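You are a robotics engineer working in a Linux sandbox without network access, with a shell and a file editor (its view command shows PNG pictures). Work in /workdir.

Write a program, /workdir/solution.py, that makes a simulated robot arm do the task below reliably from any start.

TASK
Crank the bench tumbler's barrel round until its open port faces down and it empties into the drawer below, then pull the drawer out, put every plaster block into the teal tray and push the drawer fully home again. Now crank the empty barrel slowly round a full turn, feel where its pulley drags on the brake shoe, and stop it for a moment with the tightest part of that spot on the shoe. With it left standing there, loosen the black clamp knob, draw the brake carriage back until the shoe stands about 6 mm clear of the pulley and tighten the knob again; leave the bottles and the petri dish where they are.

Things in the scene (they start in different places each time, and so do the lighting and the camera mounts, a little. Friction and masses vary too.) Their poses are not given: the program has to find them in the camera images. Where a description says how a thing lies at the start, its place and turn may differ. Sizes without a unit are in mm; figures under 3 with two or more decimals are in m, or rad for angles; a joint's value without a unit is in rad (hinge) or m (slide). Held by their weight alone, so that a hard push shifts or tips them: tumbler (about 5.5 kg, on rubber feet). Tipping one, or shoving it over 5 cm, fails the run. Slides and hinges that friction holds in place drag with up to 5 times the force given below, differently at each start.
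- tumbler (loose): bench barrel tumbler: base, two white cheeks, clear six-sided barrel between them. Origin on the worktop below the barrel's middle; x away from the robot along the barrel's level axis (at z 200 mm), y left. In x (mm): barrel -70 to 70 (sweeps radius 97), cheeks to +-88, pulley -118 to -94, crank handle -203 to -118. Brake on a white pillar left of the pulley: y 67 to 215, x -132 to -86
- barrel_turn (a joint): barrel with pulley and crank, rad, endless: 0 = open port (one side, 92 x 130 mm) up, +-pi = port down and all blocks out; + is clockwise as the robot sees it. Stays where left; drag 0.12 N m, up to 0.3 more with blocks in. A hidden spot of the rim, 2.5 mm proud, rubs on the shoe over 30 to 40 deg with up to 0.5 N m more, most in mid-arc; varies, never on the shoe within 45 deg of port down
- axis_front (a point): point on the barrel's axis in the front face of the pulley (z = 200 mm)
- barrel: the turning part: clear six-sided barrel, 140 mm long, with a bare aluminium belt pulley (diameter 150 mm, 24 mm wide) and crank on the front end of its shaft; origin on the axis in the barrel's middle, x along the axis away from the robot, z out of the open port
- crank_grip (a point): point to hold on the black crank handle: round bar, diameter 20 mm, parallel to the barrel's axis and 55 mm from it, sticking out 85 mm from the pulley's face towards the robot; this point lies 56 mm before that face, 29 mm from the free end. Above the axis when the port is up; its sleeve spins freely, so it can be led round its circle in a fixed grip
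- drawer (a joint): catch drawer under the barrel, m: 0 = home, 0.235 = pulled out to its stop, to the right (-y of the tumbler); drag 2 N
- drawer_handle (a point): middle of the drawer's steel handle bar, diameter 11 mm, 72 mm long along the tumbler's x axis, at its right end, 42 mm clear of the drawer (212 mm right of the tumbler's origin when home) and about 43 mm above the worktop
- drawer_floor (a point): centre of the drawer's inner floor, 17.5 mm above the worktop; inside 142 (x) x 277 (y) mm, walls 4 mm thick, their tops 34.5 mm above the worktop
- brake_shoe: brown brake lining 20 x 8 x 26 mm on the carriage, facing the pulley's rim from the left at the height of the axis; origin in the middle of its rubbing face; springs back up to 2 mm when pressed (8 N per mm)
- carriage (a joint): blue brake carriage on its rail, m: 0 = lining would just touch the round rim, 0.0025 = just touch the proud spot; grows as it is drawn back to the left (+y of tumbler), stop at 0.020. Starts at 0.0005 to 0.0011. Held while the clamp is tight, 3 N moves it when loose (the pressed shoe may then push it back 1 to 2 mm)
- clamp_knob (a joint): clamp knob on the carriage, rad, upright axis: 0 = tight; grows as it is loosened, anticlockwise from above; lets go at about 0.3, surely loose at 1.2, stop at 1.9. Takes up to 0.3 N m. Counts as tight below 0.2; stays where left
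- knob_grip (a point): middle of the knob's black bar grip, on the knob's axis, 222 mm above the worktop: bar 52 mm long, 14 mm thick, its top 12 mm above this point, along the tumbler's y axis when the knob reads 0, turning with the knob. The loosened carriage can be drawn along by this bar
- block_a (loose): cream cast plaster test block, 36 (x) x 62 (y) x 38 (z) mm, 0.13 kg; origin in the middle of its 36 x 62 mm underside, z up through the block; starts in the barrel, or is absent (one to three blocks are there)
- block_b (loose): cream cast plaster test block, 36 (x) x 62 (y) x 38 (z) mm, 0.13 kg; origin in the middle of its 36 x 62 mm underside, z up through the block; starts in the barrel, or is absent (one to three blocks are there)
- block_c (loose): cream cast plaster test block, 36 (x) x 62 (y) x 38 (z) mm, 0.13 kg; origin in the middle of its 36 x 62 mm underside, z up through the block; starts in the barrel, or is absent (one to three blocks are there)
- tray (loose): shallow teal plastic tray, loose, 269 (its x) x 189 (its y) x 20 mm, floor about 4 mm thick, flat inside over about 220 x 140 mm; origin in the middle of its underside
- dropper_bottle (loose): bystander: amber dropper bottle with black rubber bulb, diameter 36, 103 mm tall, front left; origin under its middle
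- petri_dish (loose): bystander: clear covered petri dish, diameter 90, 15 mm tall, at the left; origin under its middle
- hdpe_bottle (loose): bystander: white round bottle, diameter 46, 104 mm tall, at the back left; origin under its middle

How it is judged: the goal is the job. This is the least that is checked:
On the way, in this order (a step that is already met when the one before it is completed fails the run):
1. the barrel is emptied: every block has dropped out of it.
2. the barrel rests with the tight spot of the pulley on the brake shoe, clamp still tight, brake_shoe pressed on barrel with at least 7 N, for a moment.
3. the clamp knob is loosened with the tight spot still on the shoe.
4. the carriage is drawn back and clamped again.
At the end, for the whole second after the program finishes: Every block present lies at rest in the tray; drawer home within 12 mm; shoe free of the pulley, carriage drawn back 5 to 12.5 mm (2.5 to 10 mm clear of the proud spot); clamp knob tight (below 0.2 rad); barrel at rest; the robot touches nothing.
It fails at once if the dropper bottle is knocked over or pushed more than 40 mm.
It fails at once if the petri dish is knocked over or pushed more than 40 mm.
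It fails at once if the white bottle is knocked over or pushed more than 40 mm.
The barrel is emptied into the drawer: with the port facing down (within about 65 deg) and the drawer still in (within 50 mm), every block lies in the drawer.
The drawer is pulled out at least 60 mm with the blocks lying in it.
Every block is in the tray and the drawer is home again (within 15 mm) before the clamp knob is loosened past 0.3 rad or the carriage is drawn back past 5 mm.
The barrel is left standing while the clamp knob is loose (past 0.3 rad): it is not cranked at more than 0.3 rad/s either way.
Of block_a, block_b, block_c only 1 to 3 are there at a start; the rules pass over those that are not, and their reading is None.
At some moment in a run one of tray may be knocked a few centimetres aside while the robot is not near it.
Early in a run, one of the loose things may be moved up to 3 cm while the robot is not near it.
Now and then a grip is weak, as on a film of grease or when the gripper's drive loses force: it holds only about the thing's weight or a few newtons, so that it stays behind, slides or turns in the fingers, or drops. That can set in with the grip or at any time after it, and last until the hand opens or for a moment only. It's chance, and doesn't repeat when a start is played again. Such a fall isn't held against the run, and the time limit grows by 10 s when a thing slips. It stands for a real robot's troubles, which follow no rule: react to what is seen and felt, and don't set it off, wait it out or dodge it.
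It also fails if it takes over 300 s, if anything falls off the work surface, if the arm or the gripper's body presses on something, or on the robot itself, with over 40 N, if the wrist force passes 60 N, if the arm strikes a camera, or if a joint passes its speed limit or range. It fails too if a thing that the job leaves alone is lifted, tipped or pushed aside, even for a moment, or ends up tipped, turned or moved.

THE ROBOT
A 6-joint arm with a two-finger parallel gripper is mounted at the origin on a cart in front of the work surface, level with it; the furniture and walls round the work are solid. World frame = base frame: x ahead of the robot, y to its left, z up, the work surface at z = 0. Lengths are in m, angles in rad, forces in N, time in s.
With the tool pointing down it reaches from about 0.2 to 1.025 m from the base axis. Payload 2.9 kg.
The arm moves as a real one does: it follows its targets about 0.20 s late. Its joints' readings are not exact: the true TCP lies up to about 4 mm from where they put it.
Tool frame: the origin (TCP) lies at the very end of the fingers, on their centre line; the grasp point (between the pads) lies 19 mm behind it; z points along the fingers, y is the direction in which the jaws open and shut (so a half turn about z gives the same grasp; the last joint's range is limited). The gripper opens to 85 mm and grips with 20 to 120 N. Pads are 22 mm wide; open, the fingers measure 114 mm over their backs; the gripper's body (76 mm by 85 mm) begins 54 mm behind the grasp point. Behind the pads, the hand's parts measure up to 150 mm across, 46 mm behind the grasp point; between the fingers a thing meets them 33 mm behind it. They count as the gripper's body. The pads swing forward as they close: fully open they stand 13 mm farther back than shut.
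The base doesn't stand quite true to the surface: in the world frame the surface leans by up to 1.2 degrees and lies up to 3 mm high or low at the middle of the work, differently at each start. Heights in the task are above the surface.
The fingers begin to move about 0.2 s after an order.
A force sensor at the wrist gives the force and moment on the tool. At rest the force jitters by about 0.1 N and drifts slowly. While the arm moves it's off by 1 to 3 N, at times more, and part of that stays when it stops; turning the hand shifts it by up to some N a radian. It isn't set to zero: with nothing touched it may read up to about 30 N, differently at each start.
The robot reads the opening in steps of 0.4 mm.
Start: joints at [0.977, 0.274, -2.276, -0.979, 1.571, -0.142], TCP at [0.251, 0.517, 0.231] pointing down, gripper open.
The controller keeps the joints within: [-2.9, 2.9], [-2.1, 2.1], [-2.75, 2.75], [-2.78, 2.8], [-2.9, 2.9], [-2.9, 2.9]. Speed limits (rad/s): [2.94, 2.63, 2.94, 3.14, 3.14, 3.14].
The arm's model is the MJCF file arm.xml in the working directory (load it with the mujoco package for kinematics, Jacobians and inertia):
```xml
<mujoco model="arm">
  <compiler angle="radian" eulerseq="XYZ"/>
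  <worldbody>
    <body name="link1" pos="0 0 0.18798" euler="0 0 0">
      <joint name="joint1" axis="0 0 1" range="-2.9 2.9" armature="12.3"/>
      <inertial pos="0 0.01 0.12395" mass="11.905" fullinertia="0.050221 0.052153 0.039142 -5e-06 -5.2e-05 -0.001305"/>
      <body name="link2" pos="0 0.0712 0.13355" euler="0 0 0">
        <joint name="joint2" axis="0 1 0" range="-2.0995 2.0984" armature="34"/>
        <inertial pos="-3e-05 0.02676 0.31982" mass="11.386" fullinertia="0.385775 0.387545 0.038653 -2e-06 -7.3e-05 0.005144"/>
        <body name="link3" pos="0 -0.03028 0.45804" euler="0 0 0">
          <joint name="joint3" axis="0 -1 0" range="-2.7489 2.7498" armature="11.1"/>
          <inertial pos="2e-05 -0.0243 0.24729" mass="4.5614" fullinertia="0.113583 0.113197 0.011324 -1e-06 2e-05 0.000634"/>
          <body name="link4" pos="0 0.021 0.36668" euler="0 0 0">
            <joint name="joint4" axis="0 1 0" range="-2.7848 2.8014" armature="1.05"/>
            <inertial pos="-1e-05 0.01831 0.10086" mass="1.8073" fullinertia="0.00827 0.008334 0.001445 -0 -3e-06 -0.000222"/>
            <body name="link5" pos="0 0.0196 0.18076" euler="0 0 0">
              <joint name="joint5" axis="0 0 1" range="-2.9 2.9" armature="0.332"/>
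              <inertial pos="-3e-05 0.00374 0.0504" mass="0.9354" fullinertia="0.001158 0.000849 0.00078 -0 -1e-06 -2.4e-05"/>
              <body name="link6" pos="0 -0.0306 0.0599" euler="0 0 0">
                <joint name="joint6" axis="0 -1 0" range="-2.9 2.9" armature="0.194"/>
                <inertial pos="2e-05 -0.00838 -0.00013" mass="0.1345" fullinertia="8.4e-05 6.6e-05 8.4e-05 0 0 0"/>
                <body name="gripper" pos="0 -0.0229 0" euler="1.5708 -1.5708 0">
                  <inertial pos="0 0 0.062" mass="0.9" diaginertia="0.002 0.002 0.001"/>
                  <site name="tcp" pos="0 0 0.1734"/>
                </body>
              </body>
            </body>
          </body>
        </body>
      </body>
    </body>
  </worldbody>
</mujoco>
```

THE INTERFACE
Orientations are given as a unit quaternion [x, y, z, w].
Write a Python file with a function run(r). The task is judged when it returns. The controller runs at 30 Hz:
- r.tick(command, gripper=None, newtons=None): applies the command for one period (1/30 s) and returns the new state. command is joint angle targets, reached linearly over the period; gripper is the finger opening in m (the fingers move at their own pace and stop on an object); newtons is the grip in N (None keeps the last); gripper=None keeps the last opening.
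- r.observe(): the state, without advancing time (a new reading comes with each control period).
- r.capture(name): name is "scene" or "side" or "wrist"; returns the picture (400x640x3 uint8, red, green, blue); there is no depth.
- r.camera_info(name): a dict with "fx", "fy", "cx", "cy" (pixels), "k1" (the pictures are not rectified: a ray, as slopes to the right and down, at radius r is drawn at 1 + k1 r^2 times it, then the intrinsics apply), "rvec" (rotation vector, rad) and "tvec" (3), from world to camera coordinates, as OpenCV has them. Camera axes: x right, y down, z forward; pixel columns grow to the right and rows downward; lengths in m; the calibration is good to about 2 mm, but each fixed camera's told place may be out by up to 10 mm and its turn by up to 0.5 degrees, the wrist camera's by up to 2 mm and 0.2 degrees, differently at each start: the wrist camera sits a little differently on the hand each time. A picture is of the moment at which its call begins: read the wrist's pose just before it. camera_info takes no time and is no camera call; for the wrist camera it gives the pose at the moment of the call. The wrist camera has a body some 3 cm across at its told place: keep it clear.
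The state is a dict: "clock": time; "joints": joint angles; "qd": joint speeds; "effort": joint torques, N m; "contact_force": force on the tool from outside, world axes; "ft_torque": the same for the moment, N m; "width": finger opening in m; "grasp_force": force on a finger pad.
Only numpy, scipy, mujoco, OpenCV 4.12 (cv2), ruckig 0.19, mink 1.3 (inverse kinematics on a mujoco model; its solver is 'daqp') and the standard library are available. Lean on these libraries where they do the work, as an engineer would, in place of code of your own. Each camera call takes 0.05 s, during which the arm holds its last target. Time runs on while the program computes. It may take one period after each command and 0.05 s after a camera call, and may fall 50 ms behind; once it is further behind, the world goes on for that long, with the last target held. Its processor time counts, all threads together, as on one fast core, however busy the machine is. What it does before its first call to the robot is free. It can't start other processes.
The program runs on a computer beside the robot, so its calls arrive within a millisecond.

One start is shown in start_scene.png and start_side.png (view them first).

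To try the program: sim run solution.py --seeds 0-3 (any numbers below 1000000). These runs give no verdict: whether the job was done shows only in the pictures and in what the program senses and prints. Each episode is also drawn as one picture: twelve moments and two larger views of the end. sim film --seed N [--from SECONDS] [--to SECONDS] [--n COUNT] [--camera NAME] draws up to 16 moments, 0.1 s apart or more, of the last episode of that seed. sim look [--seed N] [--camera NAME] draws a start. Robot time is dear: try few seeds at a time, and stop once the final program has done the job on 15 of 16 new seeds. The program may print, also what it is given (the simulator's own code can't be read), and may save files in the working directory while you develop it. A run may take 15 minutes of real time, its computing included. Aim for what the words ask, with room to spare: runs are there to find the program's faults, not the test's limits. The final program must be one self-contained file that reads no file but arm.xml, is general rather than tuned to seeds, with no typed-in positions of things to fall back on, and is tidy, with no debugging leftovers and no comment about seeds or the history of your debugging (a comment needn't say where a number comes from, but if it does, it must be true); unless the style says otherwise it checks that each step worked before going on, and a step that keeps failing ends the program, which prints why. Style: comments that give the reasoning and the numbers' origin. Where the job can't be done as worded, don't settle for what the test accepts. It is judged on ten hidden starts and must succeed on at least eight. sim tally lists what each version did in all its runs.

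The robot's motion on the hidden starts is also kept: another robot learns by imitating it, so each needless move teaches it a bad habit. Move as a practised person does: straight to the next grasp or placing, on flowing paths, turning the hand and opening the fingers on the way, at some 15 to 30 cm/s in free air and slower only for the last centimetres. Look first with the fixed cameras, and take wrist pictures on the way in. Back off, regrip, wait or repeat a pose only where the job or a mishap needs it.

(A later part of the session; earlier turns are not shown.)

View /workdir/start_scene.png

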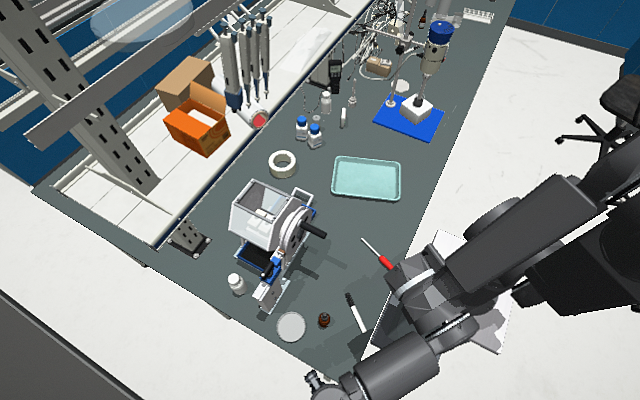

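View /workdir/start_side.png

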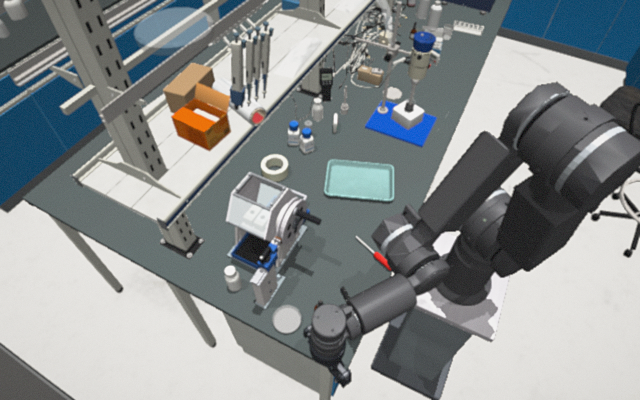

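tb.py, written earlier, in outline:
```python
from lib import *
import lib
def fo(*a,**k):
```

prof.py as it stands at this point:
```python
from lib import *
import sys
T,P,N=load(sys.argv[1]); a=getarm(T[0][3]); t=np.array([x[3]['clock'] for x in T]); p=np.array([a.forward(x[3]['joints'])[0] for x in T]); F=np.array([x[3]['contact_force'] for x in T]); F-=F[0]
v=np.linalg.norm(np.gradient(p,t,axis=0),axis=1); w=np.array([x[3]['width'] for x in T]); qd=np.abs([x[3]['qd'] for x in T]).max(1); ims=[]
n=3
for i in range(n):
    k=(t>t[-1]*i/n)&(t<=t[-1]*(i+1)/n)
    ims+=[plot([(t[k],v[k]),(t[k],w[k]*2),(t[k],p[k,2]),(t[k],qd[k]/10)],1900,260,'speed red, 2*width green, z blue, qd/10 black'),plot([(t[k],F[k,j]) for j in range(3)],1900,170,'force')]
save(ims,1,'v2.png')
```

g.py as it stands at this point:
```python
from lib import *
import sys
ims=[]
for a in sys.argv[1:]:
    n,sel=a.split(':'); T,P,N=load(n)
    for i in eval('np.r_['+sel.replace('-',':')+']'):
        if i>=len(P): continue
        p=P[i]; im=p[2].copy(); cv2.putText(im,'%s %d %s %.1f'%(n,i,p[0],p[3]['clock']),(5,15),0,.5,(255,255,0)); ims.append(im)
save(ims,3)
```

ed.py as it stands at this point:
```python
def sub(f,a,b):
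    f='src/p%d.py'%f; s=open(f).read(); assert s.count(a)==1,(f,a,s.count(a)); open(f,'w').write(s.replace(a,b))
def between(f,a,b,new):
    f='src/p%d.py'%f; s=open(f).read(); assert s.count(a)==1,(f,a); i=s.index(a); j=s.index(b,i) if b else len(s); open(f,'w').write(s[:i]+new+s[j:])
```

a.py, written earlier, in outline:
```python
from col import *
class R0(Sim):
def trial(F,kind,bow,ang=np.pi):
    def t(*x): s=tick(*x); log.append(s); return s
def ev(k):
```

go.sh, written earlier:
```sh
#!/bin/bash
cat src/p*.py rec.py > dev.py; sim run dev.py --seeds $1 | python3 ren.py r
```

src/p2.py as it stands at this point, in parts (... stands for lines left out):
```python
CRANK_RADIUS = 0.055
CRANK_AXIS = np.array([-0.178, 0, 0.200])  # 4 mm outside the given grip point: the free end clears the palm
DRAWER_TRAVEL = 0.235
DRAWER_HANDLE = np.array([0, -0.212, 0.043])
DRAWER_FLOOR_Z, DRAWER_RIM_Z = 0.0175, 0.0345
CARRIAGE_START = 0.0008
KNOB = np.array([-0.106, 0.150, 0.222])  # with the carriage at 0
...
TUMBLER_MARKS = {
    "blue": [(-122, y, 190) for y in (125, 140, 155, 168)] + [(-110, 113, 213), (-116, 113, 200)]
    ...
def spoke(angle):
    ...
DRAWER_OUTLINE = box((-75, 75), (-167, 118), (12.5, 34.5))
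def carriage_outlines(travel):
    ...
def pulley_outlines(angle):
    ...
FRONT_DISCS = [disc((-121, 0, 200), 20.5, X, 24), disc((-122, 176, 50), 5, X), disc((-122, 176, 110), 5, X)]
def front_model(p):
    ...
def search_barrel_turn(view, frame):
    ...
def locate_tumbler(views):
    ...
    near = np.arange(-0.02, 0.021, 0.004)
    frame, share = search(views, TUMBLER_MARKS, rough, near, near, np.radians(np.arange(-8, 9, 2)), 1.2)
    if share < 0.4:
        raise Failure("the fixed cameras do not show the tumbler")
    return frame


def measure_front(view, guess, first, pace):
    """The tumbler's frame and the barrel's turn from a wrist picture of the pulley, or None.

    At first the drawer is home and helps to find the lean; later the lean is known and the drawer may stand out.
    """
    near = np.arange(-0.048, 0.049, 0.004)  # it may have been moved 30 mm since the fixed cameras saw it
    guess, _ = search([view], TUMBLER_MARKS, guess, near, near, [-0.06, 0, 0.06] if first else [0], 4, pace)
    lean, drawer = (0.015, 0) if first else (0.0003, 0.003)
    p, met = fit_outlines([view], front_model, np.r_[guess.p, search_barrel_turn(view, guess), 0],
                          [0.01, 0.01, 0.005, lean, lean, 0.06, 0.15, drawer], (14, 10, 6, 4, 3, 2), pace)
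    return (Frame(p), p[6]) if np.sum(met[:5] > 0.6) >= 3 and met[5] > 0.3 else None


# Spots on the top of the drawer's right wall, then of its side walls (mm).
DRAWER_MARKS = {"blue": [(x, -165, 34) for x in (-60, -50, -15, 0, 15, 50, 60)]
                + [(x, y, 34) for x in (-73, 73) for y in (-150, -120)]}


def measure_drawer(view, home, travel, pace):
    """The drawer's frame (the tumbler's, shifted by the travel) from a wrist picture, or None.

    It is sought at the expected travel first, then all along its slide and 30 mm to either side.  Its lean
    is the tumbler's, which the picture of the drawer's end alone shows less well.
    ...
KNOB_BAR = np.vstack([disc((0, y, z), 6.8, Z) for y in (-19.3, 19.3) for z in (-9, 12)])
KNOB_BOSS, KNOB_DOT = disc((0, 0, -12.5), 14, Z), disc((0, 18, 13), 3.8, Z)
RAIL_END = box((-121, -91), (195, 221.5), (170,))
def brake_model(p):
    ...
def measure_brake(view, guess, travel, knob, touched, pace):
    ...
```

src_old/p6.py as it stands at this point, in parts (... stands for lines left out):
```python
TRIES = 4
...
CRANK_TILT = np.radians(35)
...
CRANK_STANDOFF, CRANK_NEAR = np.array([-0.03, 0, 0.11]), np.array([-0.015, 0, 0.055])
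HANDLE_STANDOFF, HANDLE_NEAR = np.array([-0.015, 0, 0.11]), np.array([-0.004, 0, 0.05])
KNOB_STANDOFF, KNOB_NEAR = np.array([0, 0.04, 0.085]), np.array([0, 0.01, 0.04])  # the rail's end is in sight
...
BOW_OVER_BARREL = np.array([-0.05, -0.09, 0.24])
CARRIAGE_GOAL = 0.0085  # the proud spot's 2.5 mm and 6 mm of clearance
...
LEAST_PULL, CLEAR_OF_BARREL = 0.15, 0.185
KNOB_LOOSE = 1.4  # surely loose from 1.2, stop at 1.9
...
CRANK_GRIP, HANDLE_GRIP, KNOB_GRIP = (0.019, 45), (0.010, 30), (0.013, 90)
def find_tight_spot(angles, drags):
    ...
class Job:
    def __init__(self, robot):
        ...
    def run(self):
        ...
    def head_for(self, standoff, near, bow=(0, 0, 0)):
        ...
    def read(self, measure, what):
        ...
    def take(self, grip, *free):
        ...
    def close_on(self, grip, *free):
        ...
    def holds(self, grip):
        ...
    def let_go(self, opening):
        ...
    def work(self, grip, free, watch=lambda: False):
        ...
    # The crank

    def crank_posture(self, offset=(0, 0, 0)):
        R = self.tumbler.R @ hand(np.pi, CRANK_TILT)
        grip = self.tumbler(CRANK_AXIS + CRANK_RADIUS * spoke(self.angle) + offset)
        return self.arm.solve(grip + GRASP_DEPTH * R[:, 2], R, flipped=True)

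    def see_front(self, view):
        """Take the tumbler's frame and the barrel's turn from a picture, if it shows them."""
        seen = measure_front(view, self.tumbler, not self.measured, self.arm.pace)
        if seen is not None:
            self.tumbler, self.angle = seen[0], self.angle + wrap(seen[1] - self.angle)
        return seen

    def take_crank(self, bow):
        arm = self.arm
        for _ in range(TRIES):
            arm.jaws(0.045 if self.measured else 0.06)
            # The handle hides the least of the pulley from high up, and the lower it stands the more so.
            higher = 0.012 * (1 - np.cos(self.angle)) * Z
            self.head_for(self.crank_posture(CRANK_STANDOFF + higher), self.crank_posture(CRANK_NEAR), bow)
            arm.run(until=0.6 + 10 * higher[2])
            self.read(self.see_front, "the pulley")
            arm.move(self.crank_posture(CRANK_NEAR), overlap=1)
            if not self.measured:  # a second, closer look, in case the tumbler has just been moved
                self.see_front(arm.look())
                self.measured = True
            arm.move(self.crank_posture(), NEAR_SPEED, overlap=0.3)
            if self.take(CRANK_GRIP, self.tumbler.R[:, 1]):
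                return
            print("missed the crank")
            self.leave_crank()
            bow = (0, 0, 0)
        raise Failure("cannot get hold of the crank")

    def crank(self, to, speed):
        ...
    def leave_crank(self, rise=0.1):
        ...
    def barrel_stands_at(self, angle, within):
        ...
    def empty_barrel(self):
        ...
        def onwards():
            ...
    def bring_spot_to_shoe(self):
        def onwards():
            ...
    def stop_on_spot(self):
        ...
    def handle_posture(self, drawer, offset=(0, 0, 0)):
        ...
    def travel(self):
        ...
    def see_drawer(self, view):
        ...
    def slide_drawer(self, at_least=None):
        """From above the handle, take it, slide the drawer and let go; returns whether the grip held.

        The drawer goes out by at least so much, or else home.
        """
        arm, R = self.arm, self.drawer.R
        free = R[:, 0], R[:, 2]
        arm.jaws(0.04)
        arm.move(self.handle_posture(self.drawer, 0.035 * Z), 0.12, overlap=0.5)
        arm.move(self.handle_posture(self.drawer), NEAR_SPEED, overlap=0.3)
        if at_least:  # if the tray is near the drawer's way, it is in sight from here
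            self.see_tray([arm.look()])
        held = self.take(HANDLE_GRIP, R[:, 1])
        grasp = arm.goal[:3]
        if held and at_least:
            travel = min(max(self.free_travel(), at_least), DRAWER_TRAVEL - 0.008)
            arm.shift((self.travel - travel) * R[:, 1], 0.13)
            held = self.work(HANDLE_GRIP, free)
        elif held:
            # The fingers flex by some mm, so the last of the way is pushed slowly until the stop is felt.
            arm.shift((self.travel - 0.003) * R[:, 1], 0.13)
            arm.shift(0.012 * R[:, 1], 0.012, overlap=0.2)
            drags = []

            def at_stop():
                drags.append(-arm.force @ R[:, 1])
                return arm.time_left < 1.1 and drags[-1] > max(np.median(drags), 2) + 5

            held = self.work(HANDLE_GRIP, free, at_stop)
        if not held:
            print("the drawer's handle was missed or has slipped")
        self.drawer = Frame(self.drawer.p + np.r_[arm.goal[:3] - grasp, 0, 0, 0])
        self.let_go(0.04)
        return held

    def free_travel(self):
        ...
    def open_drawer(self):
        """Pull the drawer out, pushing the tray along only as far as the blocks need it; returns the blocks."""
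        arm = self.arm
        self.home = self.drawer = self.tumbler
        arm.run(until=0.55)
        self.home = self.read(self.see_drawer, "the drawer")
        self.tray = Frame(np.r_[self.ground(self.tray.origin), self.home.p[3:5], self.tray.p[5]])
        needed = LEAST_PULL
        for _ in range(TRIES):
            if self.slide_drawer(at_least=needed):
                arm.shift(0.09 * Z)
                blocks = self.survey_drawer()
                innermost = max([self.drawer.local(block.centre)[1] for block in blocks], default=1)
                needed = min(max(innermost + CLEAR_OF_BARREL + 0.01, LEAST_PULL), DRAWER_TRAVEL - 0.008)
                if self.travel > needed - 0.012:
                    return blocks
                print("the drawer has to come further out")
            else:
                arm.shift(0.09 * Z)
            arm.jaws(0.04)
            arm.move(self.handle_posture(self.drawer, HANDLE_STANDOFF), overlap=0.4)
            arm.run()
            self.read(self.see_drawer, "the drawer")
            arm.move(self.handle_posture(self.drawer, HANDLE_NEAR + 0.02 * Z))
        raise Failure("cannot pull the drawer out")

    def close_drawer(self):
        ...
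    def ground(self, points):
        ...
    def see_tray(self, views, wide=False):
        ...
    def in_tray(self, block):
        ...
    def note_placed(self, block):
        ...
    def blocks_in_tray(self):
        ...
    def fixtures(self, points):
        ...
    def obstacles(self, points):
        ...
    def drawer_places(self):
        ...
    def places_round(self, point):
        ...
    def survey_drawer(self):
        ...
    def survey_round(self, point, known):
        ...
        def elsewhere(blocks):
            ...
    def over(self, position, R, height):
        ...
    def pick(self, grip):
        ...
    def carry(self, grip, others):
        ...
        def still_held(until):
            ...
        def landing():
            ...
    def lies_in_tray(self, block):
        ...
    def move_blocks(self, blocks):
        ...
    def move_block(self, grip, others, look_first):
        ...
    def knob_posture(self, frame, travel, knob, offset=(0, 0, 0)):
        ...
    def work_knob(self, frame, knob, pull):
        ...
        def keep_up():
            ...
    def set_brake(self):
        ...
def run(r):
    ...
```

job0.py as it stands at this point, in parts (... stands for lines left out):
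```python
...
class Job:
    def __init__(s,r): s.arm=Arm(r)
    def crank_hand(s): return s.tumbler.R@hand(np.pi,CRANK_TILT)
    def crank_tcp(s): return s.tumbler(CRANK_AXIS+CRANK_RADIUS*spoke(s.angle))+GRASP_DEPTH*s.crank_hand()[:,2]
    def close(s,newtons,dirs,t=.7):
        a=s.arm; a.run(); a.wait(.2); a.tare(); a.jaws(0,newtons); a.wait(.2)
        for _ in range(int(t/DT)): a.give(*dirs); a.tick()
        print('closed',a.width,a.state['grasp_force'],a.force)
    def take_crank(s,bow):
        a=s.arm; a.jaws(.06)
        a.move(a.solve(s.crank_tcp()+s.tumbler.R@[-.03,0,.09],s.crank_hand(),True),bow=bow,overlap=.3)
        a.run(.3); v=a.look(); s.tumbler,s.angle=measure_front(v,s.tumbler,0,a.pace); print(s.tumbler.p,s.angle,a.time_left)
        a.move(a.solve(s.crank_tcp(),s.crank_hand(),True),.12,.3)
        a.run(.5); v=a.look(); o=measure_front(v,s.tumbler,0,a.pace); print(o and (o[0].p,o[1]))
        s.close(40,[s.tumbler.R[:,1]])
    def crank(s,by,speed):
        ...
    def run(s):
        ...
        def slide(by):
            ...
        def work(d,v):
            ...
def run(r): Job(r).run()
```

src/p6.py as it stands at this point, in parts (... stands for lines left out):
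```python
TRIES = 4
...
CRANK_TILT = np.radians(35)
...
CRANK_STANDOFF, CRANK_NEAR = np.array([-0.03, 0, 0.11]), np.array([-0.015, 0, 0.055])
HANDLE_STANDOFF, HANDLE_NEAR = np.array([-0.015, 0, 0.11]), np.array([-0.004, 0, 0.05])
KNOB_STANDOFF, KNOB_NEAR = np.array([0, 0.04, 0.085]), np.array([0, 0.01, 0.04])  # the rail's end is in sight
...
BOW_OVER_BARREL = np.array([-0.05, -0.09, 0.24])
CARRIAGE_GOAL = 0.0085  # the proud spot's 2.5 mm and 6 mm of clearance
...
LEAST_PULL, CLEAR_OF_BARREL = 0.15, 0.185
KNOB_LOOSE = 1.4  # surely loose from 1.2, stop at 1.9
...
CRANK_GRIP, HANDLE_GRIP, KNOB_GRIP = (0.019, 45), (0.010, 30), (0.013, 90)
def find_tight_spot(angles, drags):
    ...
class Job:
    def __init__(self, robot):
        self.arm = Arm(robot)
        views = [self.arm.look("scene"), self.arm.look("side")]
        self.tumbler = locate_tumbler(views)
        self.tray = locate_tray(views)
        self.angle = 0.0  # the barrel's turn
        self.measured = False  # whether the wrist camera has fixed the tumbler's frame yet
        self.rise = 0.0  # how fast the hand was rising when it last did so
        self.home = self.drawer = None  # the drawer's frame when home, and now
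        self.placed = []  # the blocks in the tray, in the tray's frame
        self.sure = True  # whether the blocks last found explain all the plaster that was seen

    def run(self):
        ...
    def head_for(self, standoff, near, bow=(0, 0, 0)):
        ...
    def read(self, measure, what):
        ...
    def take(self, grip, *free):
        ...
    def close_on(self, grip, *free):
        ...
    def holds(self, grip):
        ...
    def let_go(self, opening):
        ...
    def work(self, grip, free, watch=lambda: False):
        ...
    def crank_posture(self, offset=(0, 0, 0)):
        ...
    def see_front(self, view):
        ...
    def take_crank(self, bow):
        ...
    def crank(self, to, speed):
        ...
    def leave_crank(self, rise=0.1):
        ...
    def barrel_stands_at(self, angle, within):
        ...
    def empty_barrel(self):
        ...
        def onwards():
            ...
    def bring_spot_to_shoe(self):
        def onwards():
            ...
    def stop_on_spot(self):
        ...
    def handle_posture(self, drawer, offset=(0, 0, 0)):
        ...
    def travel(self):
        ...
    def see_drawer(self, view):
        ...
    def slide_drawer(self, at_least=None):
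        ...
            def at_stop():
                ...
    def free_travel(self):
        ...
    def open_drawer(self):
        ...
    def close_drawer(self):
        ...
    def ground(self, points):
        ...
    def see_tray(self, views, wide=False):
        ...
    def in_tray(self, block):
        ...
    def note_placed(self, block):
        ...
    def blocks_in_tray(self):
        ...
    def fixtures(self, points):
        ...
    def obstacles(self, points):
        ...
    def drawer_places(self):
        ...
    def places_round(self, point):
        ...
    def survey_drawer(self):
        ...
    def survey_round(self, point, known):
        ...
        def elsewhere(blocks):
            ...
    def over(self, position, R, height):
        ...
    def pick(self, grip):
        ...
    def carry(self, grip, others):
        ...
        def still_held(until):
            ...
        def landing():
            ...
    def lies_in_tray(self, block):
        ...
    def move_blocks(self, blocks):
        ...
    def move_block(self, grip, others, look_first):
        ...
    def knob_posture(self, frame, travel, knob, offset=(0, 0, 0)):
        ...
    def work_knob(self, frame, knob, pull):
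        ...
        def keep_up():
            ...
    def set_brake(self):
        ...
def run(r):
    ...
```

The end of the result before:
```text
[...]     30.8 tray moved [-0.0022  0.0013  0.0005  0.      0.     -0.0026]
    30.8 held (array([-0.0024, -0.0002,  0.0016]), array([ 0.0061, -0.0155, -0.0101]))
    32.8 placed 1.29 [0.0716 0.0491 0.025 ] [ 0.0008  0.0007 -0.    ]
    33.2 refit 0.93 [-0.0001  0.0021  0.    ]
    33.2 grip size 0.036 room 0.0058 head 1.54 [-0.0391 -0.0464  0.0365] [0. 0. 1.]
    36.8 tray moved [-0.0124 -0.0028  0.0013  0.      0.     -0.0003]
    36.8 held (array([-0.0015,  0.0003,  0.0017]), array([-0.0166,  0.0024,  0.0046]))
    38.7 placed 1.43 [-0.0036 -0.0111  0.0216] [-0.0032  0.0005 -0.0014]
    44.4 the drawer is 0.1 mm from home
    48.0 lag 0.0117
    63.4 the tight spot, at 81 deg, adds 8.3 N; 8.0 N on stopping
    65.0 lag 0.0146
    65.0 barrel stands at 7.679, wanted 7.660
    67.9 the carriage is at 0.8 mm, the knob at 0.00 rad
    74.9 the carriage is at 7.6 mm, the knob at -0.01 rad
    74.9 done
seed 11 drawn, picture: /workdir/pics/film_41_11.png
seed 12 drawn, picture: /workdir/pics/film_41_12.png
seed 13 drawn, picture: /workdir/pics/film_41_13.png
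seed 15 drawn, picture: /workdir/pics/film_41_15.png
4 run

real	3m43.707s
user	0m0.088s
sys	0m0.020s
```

```bash
cd /workdir && cat > d.py <<'E'
from tb import *
import tb
for n in ('r5','r6','r8','r9','r10','r11','r12','r13','r15'):
    T,P,N=load(n); a=getarm(P[0][3]); a.pace=lambda:0; a.shutter_lag={'r11':.011,'r15':.014,'r8':.004,'r9':.004}.get(n,.001); a.camera_error=0
    F=locate_tumbler([view(P[0]),view(P[1])]); F,_=measure_front(view(P[2]),F,True,lambda:0); F,_=measure_front(view(P[3]),F,True,lambda:0); o=[]
    for i in range(4,len(P)):
        v=view(P[i])
        if P[i][3]['joints'][4]<0:
            r=measure_front(v,F,False,lambda:0); o.append((i,r and (F.local(r[0].origin)*1000).round(1).tolist(),tb.last[1][:6].round(1).tolist() if r is None else '')); G=r[0] if r else G
    print(n,o)
    r=measure_brake(view(P[-2]),G,CARRIAGE_START,0,False,lambda:0); r1=measure_brake(view(P[-2]),*r,True,lambda:0); r2=measure_brake(view(P[-1]),*r,True,lambda:0); r3=measure_brake(view(P[-1]),Frame(r[0].p+[0,.007,0,0,0,0]),0,0,False,lambda:0)
    print('    ',round(r1[1]*1000,1),round(r2[1]*1000,1),(r[0].local(r2[0](KNOB))-KNOB).round(4),'knob moved',(r[0].local(r3[0](KNOB))-KNOB).round(4))
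E
python3 d.py; python3 prof.py r11; python3 g.py r11:19-26
```

View /workdir/v.png

View /workdir/v2.png

```text
r5 [(4, [-0.3, -0.5, 0.2], ''), (19, [-0.3, -0.5, 0.5], ''), (20, [-0.3, -0.3, 0.2], '')]
     -0.4 8.3 [0.     0.0003 0.0001] knob moved [ 0.      0.0086 -0.0005]
r6 [(4, [-0.3, -0.2, 0.1], ''), (22, [-0.1, -0.3, 0.3], ''), (23, [-0.1, -0.3, -0.3], '')]
     1.4 8.9 [-0.0001 -0.0005 -0.0002] knob moved [-0.0001  0.0083 -0.0006]
r8 [(4, [-0.0, -0.7, 0.3], ''), (17, [-0.2, -0.5, 0.3], ''), (18, None, [0.1, 0.0, 0.0, 0.5, 0.0, 0.4])]
Traceback (most recent call last):
  File "/workdir/d.py", line 12, in <module>
    print('    ',round(r1[1]*1000,1),round(r2[1]*1000,1),(r[0].local(r2[0](KNOB))-KNOB).round(4),'knob moved',(r[0].local(r3[0](KNOB))-KNOB).round(4))
                                                                                                                          ~~^^^
TypeError: 'NoneType' object is not subscriptable
```

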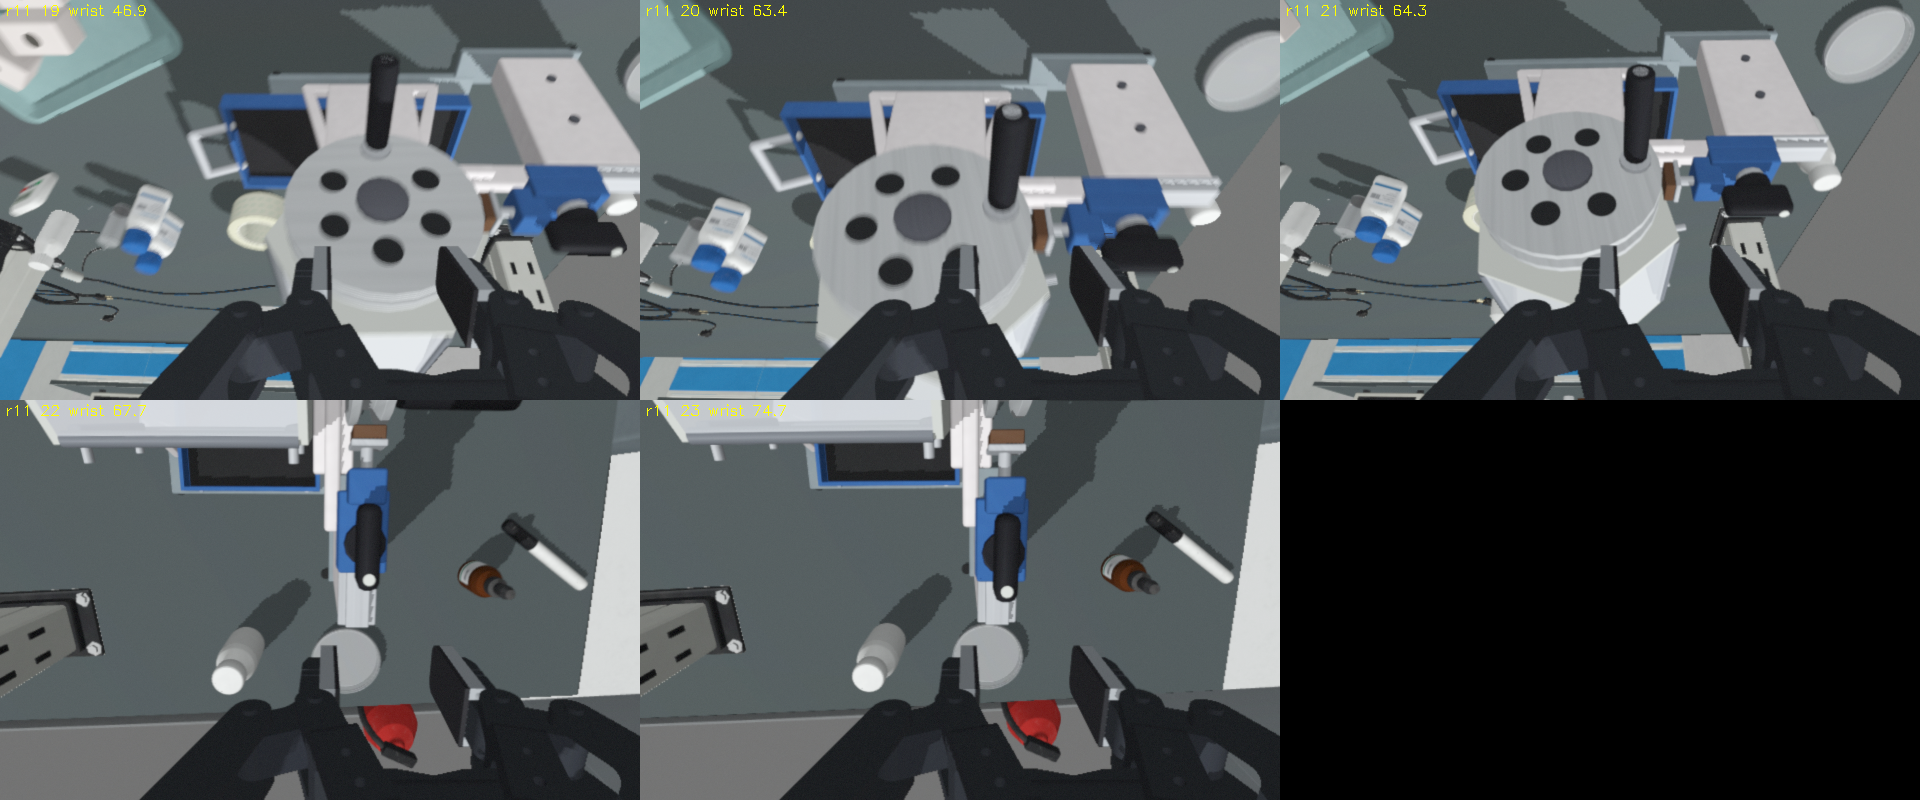

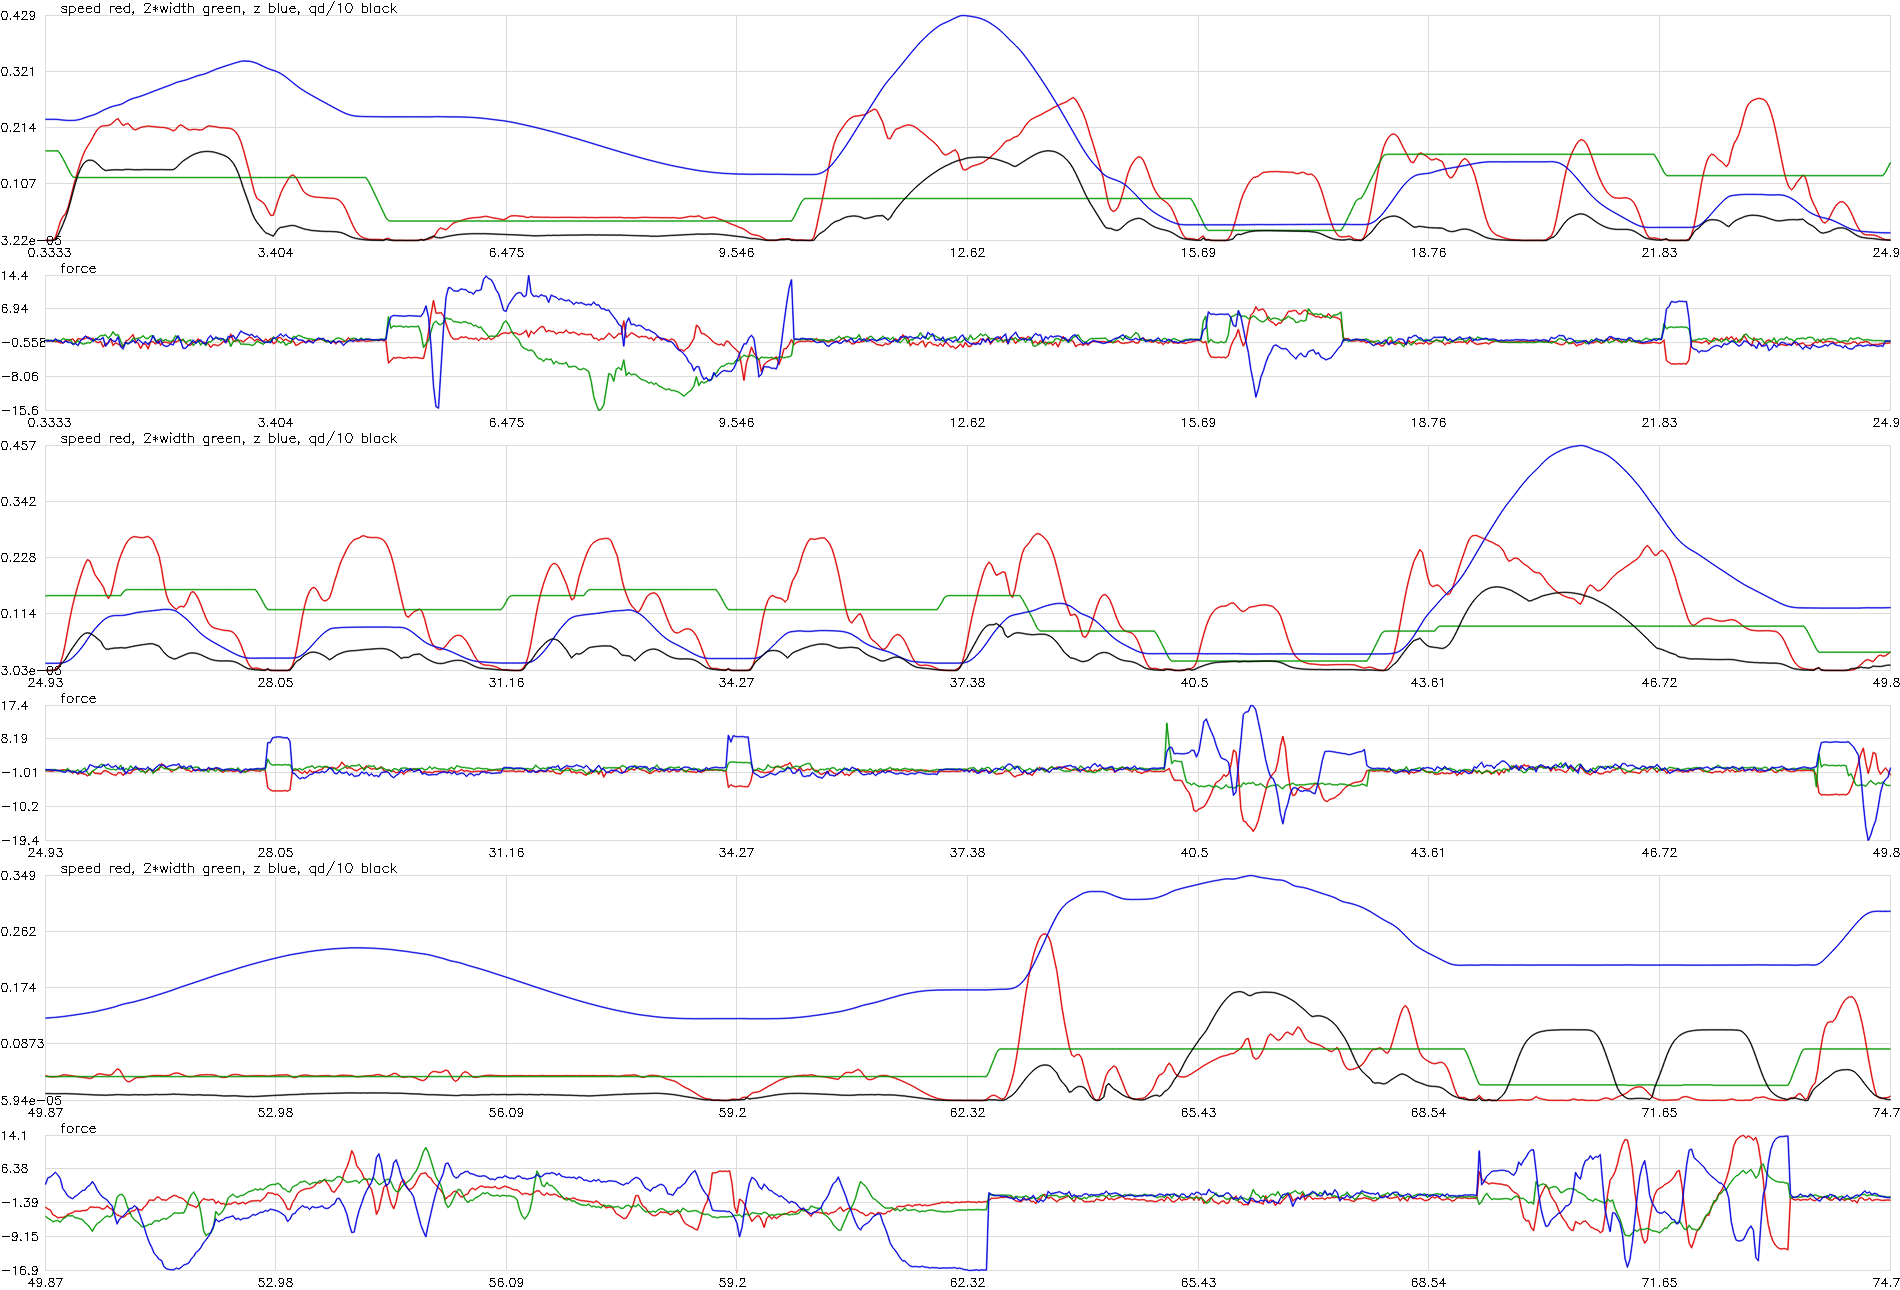

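```bash
cd /workdir && cat > d.py <<'E'
from tb import *
import tb
for n in ('r1','r2','r4','r5','r6','r7','r8','r9','r10','r11','r12','r13','r15'):
    T,P,N=load(n); a=getarm(P[0][3]); a.pace=lambda:0; a.shutter_lag={'r11':.011,'r15':.014,'r8':.004,'r9':.004}.get(n,.001); a.camera_error=0
    F=locate_tumbler([view(P[0]),view(P[1])]); F,_=measure_front(view(P[2]),F,True,lambda:0); F,_=measure_front(view(P[3]),F,True,lambda:0); o=[]
    for i in range(2,len(P)):
        v=view(P[i])
        if P[i][3]['joints'][4]<0 and P[i][0]=='wrist':
            near = np.arange(-0.048, 0.049, 0.004); g,sh=search([v], TUMBLER_MARKS, F, near, near, [0], 4)
            r=measure_front(v,F,False,lambda:0); o.append((i,r is not None,(F.local(g.origin)*1000).round()[:2].tolist(),round(float(search_barrel_turn(v,g)),2),round(float(search_barrel_turn(v,F)),2),round(float(tb.last[0][7]*1000),1)))
    print(n,o)
E
python3 d.py
```

```text
r1 [(2, True, [0.0, 0.0], -0.07, -0.07, -0.1), (3, True, [-4.0, -4.0], 0.0, 0.0, 0.1), (4, True, [-4.0, -4.0], -3.14, -3.14, -0.0), (16, True, [-4.0, -4.0], -3.14, -3.14, 0.0), (17, True, [-5.0, -12.0], 0.21, 0.28, 0.0)]
r2 [(2, True, [-4.0, -4.0], 0.07, 0.14, -0.4), (3, True, [-4.0, -4.0], 0.07, 0.07, 0.1), (4, True, [-4.0, -4.0], 3.07, 3.0, 0.9), (16, True, [-4.0, -4.0], 3.07, 3.07, 0.1), (17, True, [-0.0, 0.0], -0.91, -0.91, 0.1)]
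r4 [(2, True, [-4.0, -4.0], 0.07, 0.07, -0.3), (3, True, [-4.0, -4.0], 0.07, 0.0, 0.1), (4, True, [-4.0, -4.0], 3.07, 3.07, -0.1), (13, True, [-4.0, -4.0], -3.14, -3.14, 0.1), (14, True, [-4.0, -4.0], 0.56, 0.49, 0.1)]
r5 [(2, True, [-0.0, 0.0], -0.07, -0.07, -0.1), (3, True, [-4.0, -0.0], -0.07, 0.0, 0.1), (4, True, [-4.0, -4.0], 3.07, 3.0, 2.0), (19, True, [-4.0, -4.0], 3.07, 3.07, 0.1), (20, True, [-4.0, -4.0], 0.42, 0.49, 0.1)]
r6 [(2, True, [-4.0, -4.0], 0.07, 0.14, -0.1), (3, True, [-4.0, -4.0], 0.07, 0.0, 0.1), (4, True, [-4.0, -4.0], 3.07, 3.0, 1.0), (22, True, [-4.0, -4.0], 3.07, 3.0, 0.1), (23, True, [-4.0, -4.0], -0.63, -0.63, 0.0)]
r7 [(2, True, [-0.0, 0.0], -0.07, -0.07, -0.2), (3, True, [-4.0, -4.0], 0.0, -0.07, 0.0), (4, True, [-4.0, -4.0], -3.14, 3.07, 0.8), (18, True, [-4.0, -4.0], 3.07, 3.07, -0.2), (19, True, [-8.0, 4.0], -1.61, -1.61, -0.4)]
r8 [(2, True, [-4.0, -4.0], 0.07, 0.14, -0.2), (3, True, [-4.0, -4.0], 0.07, 0.14, 0.1), (4, True, [-4.0, -4.0], 3.07, 3.07, 0.3), (17, True, [-4.0, -4.0], 3.07, 3.07, -0.1), (18, False, [-9.0, -16.0], 2.02, 0.49, -20.8)]
r9 [(2, True, [-4.0, -4.0], 0.07, 0.0, -0.2), (3, True, [-4.0, -4.0], 0.07, 0.0, 0.1), (4, True, [-4.0, -4.0], 3.07, 3.0, 0.4), (13, True, [-4.0, -4.0], 3.07, 3.0, 0.1), (14, True, [-12.0, -3.0], -1.88, -1.68, -0.0)]
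r10 [(2, True, [-4.0, -4.0], 0.0, 0.0, -0.2), (3, True, [-4.0, -4.0], 0.0, 0.0, 0.1), (4, True, [-4.0, -4.0], -3.14, 3.07, 1.1), (20, True, [-4.0, -4.0], -3.14, -3.14, 0.1), (21, True, [-4.0, -0.0], 1.33, 1.4, 0.1)]
r11 [(2, True, [-4.0, -0.0], 0.0, 0.0, -0.3), (3, True, [-4.0, -4.0], 0.0, 0.0, 0.1), (4, True, [-4.0, -4.0], -3.14, 3.07, 4.3), (19, True, [-4.0, -4.0], -3.14, 3.07, 1.7), (20, True, [-12.0, -5.0], -1.88, -1.75, 1.5), (21, True, [-4.0, -4.0], -1.75, -1.82, 1.7)]
r12 [(2, True, [-4.0, -4.0], 0.0, -0.07, -0.4), (3, True, [-4.0, -4.0], 0.0, 0.07, 0.2), (4, True, [-4.0, -4.0], 3.07, 3.0, 3.5), (19, True, [-4.0, -4.0], 3.07, -3.14, 0.0), (20, True, [0.0, -4.0], 1.12, 1.05, 0.3)]
r13 [(2, True, [-4.0, -4.0], 0.0, 0.0, -0.3), (3, True, [-4.0, -4.0], 0.0, 0.07, 0.1), (4, True, [-4.0, -4.0], 3.07, 3.0, 0.1), (16, True, [-4.0, -4.0], 3.07, 3.07, 0.1), (17, True, [-0.0, -4.0], 1.47, 1.54, -0.0)]
r15 [(2, True, [-0.0, 0.0], 0.0, 0.0, -0.1), (3, True, [-4.0, -4.0], 0.0, -0.07, 0.3), (4, True, [-4.0, -4.0], -3.14, -3.14, 0.5), (20, True, [-4.0, -4.0], -3.14, -3.14, 0.3), (21, True, [0.0, -4.0], 1.47, 1.4, -0.1)]
```

```bash
cd /workdir && python3 - <<'E'
from ed import *
between(2,'def measure_front(','# Spots on the top of the drawer','''def measure_front(view, guess, first, pace):
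    """The tumbler's frame, the barrel's turn and the drawer's travel from a wrist picture of the pulley, or None.

    At first the drawer is home and helps to find the lean; later the lean is known and the drawer may stand out.
    """
    near = np.arange(-0.048, 0.049, 0.004)  # it may have been moved 30 mm since the fixed cameras saw it
    lean, drawer = (0.015, 0) if first else (0.0003, 0.003)
    for seek in (True,) if first else (False, True):
        if seek:
            guess, _ = search([view], TUMBLER_MARKS, guess, near, near, [-0.06, 0, 0.06] if first else [0], 4, pace)
        p, met = fit_outlines([view], front_model, np.r_[guess.p, search_barrel_turn(view, guess), 0],
                              [0.01, 0.01, 0.005, lean, lean, 0.06, 0.15, drawer], (14, 10, 6, 4, 3, 2), pace)
        if np.sum(met[:5] > 0.7) >= 3 and met[5] > 0.45:
            return Frame(p), p[6], p[7]
    return None


''')
between(6,'    def see_front(','    def take_crank(','''    def see_front(self, view):
        """Take the tumbler's frame, the barrel's turn and the drawer's travel from a picture, if it shows them.

        The tumbler's height is fixed, so its seeming change between a picture taken sinking and the first one
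        taken rising gives the shutter's lag.
        """
        arm = self.arm
        seen = measure_front(view, self.tumbler, not self.measured, arm.pace)
        if seen is None:
            return None
        frame, angle, self.nudged = seen
        if not self.measured:
            self.sinking = -view.velocity[2]
        elif self.sinking is not None and view.velocity[2] + self.sinking > 0.15:
            more = (frame.origin - self.tumbler.origin)[2] / (view.velocity[2] + self.sinking)
            more = np.clip(arm.shutter_lag + more, 0, 0.03) - arm.shutter_lag
            arm.shutter_lag += more
            frame, self.sinking = Frame(frame.p - np.r_[more * view.velocity, 0, 0, 0]), None
            print(f'lag {arm.shutter_lag:.4f}')
        self.tumbler, self.angle = frame, self.angle + wrap(angle - self.angle)
        return frame

''')
sub(6,'''        self.rise = 0.0  # how fast the hand was rising when it last did so
''','''        self.sinking = None  # how fast the hand was sinking then; None once that has served
        self.nudged = 0.0  # how far the falling blocks have knocked the drawer out
''')
sub(6,'''        self.home = self.read(self.see_drawer, "the drawer")
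''','''        drawer = self.read(self.see_drawer, "the drawer")
        self.home = Frame(np.r_[drawer(np.clip(self.nudged, 0, 0.03) * Y), drawer.p[3:]])
''')
sub(6,'''            arm.shift(0.012 * R[:, 1], 0.012, overlap=0.2)''','''            arm.shift(0.018 * R[:, 1], 0.012, overlap=0.2)''')
sub(6,'arm.time_left < 1.1 and','arm.time_left < 1.6 and')
E
cat > inj.py <<'E'

# ---- fault injection: open the fingers for a moment at chosen times
import random as _rnd
_tick0=_Rec.tick; _I=dict(until=0,done=set(),g=None,n=None,t0=None,p0=None,arm=None); _rnd.seed(time.time()+_os.getpid())
_PLAN=dict(block=_rnd.uniform(.06,.17),block2=_rnd.uniform(.08,.2),crank=_rnd.uniform(1.5,12),handle=_rnd.uniform(.5,2.8),knob=_rnd.uniform(.7,3.2))
_acc=dict(crank=0,handle=0,knob=0)
def _tick(s,q,g=None,n=None):
    st=s.st; I=_I; t=st['clock']
    if I['arm'] is None: I['arm']=Arm(s); print('PLAN',_PLAN)
    kind={22:'block',45:'crank',30:'handle',90:'knob'}.get(n)
    if kind and g==0 and st['grasp_force']>10:
        p=I['arm'].forward(st['joints'])[0]
        if I['p0'] is None: I['p0']=p
        if kind=='block':
            kind='block' if 'block' not in I['done'] else 'block2'; x=np.linalg.norm((p-I['p0'])[:2])+.04
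        else: _acc[kind]+=DT; x=_acc[kind]
        if kind not in I['done'] and x>_PLAN[kind] and t>I['until']+2: I['done'].add(kind); I['until']=t+.45; I['g']=min(st['width']+.02,.085); print('INJECT',kind)
    else: I['p0']=None
    return _tick0(s,q,I['g'] if t<I['until'] and g==0 else g,n)
_Rec.tick=_tick
E
sed 's/rec.py/rec.py inj.py/' go.sh > goi.sh; chmod +x goi.sh; time ./goi.sh 14,16,17,18
```

```text
seed 14: ran (98.31 s, 0.12 s of it while the program computed)
  peaks (forces smoothed over 0.04 s; joint_speed as a share of its limit): {'wrist_N': 28.36, 'joint_speed': 0.55}
  printed:
    0.0 PLAN {'block': 0.1011593685419882, 'block2': 0.1498713478351661, 'crank': 10.796066897594375, 'handle': 1.715093103033093, 'knob': 0.88193422217438}
    11.5 lag 0.0015
    11.5 barrel stands at 3.094, wanted 3.142
    17.4 INJECT handle
    17.7 the drawer's handle was missed or has slipped
    23.4 2 block(s) in the drawer
    23.5 grip size 0.062 room 0.0090 head 0.07 [-0.0002 -0.0452  0.0365] [0. 0. 1.]
    26.4 INJECT block
    27.8 tray moved [ 0.0057 -0.0393 -0.0032  0.      0.     -0.0096]
    27.9 a block slipped from the fingers
    30.7 survey [(array([-0.1249, -0.1379,  0.0254]), array([0., 0., 1.]), np.False_), (array([-0.0397, -0.0445,  0.0365]), array([0., 0., 1.]), np.False_)]
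    31.9 refit 1.47 [-0.0016 -0.0003  0.    ]
    31.9 grip size 0.062 room 0.0090 head 0.06 [-0.0413 -0.0447  0.0365] [0. 0. 1.]
    34.7 INJECT block2
    35.6 tray moved [-0.0007 -0.      0.0002  0.      0.     -0.002 ]
    35.6 held None
    35.6 the block has shifted in the fingers
    35.6 a block slipped from the fingers
    38.7 survey [(array([-0.1255, -0.1382,  0.0254]), array([0., 0., 1.]), np.False_), (array([-0.1613, -0.1636,  0.0254]), array([0., 0., 1.]), np.True_)]
    39.5 refit 0.90 [-0.003 -0.001  0.   ]
    39.5 grip size 0.062 room 0.0087 head 0.28 [-0.1286 -0.139   0.0254] [0. 0. 1.]
    42.6 tray moved [-0.      0.     -0.001   0.      0.     -0.0026]
    42.6 held (array([ 0.002 ,  0.0012, -0.0128]), array([-0.0019, -0.0086,  0.059 ]))
    42.6 the block has shifted in the fingers
    44.8 placed 1.21 [ 0.024  -0.012   0.0246] [-0.0002  0.0005  0.0013]
    50.8 the drawer is -1.9 mm from home
    61.9 INJECT crank
    62.2 the crank slipped in the grip or is stuck 0.022134 0.6408191844820976 [0.7769 0.6988 0.8127] [ 0.0001 -0.0013  0.0003]
    62.2 felt no clear tight spot
    80.8 the tight spot, at -11 deg, adds 9.7 N; 10.2 N on stopping
    82.5 barrel stands at 12.390, wanted 12.341
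    85.2 the carriage is at 0.8 mm, the knob at 0.01 rad
    87.5 INJECT knob
    87.9 the knob was missed or has slipped
    90.1 the carriage is at 0.7 mm, the knob at 0.64 rad
    97.0 the carriage is at 8.8 mm, the knob at -0.00 rad
    97.0 done
seed 16: ran (79.19 s, 0.12 s of it while the program computed)
  peaks (forces smoothed over 0.04 s; joint_speed as a share of its limit): {'wrist_N': 24.14, 'joint_speed': 0.54}
  printed:
    0.0 PLAN {'block': 0.15897489459184896, 'block2': 0.17056211064279336, 'crank': 6.223336131848669, 'handle': 2.1335684249172058, 'knob': 2.451359057292045}
    11.5 lag 0.0018
    11.5 barrel stands at 3.101, wanted 3.142
    17.9 INJECT handle
    20.1 1 block(s) in the drawer
    20.2 grip size 0.062 room 0.0090 head -0.02 [ 0.0017 -0.0441  0.0365] [0. 0. 1.]
    23.3 INJECT block
    24.2 tray moved [-0.0106 -0.0187  0.0003  0.      0.      0.0001]
    24.2 held (array([-0.0022,  0.0034,  0.0459]), array([ 0.0215,  1.0457, -0.0051]))
    24.2 the block has shifted in the fingers
    24.2 a block slipped from the fingers
    27.0 survey [(array([-0.1688, -0.1201,  0.0249]), array([0., 0., 1.]), np.True_)]
    33.5 the drawer is -0.5 mm from home
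    40.0 INJECT crank
    40.3 the crank slipped in the grip or is stuck 0.022134 0.0 [-0.76    0.2779  0.5499] [-0.0002  0.      0.0002]
    40.3 felt no clear tight spot
    60.8 the tight spot, at 110 deg, adds 9.8 N; 9.0 N on stopping
    62.4 barrel stands at 8.189, wanted 8.163
    65.5 the carriage is at 0.8 mm, the knob at 0.00 rad
    69.3 INJECT knob
    69.7 the knob was missed or has slipped
    71.9 the carriage is at 7.1 mm, the knob at 1.22 rad
    77.9 the carriage is at 6.6 mm, the knob at -0.01 rad
    77.9 done
seed 17: ran (95.85 s, 0.32 s of it while the program computed)
  peaks (forces smoothed over 0.04 s; joint_speed as a share of its limit): {'wrist_N': 26.56, 'joint_speed': 0.54}
  printed:
    0.0 PLAN {'block': 0.11195875780802239, 'block2': 0.15260375966791795, 'crank': 7.336601747932746, 'handle': 2.3042927612959767, 'knob': 0.8312940058542155}
    11.8 lag 0.0018
    11.8 barrel stands at 3.116, wanted 3.142
    20.2 2 block(s) in the drawer
    20.2 grip size 0.062 room 0.0090 head 0.00 [ 0.0392 -0.0709  0.0365] [0. 0. 1.]
    23.3 INJECT block
    24.5 tray moved [-0.0231 -0.0304 -0.0003  0.      0.      0.0025]
    24.6 a block slipped from the fingers
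    28.9 survey [(array([-0.0392, -0.0748,  0.0377]), array([0., 0., 1.]), np.False_), (array([-0.0943, -0.0967,  0.0238]), array([0.2019, 0.1606, 0.9662]), np.False_)]
    29.9 refit 1.50 [-0.0013  0.0013  0.    ]
    29.9 grip size 0.062 room 0.0090 head -0.04 [-0.0406 -0.0735  0.0377] [0. 0. 1.]
    34.0 INJECT block2
    34.5 tray moved [-0.0008 -0.     -0.0002  0.      0.      0.0008]
    34.5 held (array([-0.0034,  0.0015,  0.0394]), array([0.042 , 0.0126, 0.0074]))
    34.5 the block has shifted in the fingers
    35.2 a block slipped from the fingers
    38.2 survey [(array([-0.1758, -0.1478,  0.0242]), array([0., 0., 1.]), np.True_), (array([-0.0945, -0.097 ,  0.0202]), array([0., 0., 1.]), np.False_)]
    39.2 refit 0.71 [-0.0006  0.0013  0.    ]
    39.2 grip size 0.062 room 0.0046 head 0.05 [-0.0951 -0.0958  0.0202] [0. 0. 1.]
    42.8 tray moved [-0.0014  0.0008  0.0001  0.      0.      0.0001]
    42.8 held (array([-0.0016, -0.0009,  0.0024]), array([ 0.0194,  0.0762, -0.0063]))
    44.7 placed 0.95 [ 0.0137 -0.0231  0.021 ] [ 0.0015  0.0006 -0.0024]
    47.7 INJECT handle
    48.0 the drawer's handle was missed or has slipped
    49.1 the drawer is 70.8 mm from home
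    53.3 the drawer is -1.9 mm from home
    60.9 INJECT crank
    61.1 the crank slipped in the grip or is stuck 0.022134 0.0 [ 0.0103 -0.1032  0.4059] [-0.0007 -0.0004  0.0008]
    61.1 felt no clear tight spot
    78.5 the tight spot, at 26 deg, adds 10.9 N; 10.7 N on stopping
    80.1 barrel stands at 12.976, wanted 13.016
    83.0 the carriage is at 0.8 mm, the knob at 0.00 rad
    85.2 INJECT knob
    85.5 the knob was missed or has slipped
    87.6 the carriage is at -0.3 mm, the knob at 0.56 rad
    94.5 the carriage is at 8.0 mm, the knob at -0.02 rad
    94.5 done
seed 18: ran (83.5 s, 0.37 s of it while the program computed)
  peaks (forces smoothed over 0.04 s; joint_speed as a share of its limit): {'wrist_N': 24.88, 'joint_speed': 0.56}
  printed:
    0.0 PLAN {'block': 0.08534108593642936, 'block2': 0.13975860693563003, 'crank': 11.946335886384059, 'handle': 1.9762843101606538, 'knob': 1.6383323401765049}
    11.5 lag 0.0062
    11.5 barrel stands at 3.096, wanted 3.142
    17.6 INJECT handle
    20.1 2 block(s) in the drawer
    20.2 grip size 0.062 room 0.0090 head -0.06 [ 0.0014 -0.0483  0.0365] [0. 0. 1.]
    23.0 INJECT block
    24.3 tray moved [ 0.0006 -0.0018 -0.0004  0.      0.     -0.0011]
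    24.3 held None
    24.3 the block has shifted in the fingers
    24.3 a block slipped from the fingers
    27.2 survey [(array([-0.0912, -0.1349,  0.024 ]), array([0., 0., 1.]), np.False_), (array([ 0.0404, -0.0468,  0.0365]), array([0., 0., 1.]), np.False_)]
    28.6 refit 1.39 [-0.0001  0.0005  0.    ]
    28.6 grip size 0.062 room 0.0090 head -0.09 [ 0.0403 -0.0462  0.0365] [0. 0. 1.]
    31.3 INJECT block2
    32.4 tray moved [-0.0008  0.001  -0.0005  0.      0.     -0.0011]
    32.4 held None
    32.4 the block has shifted in the fingers
    32.4 a block slipped from the fingers
    35.7 survey [(array([-0.1871, -0.1462,  0.0241]), array([0., 0., 1.]), np.True_), (array([-0.1321, -0.141 ,  0.0241]), array([0., 0., 1.]), np.True_)]
    42.1 the drawer is -0.2 mm from home
    54.4 INJECT crank
    54.6 the crank slipped in the grip or is stuck 0.022134 0.0 [-0.535  -0.3594 -0.3041] [ 0.0002 -0.0025  0.0002]
    54.6 felt no clear tight spot
    74.8 the tight spot, at -14 deg, adds 8.8 N; 9.4 N on stopping
    76.3 barrel stands at 12.327, wanted 12.274
    82.2 giving up: the wrist camera cannot make out the clamp knob
seed 14 drawn, picture: /workdir/pics/film_45_14.png
seed 16 drawn, picture: /workdir/pics/film_45_16.png
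seed 17 drawn, picture: /workdir/pics/film_45_17.png
seed 18 drawn, picture: /workdir/pics/film_45_18.png
4 run

real	4m28.550s
user	0m0.086s
sys	0m0.096s
```

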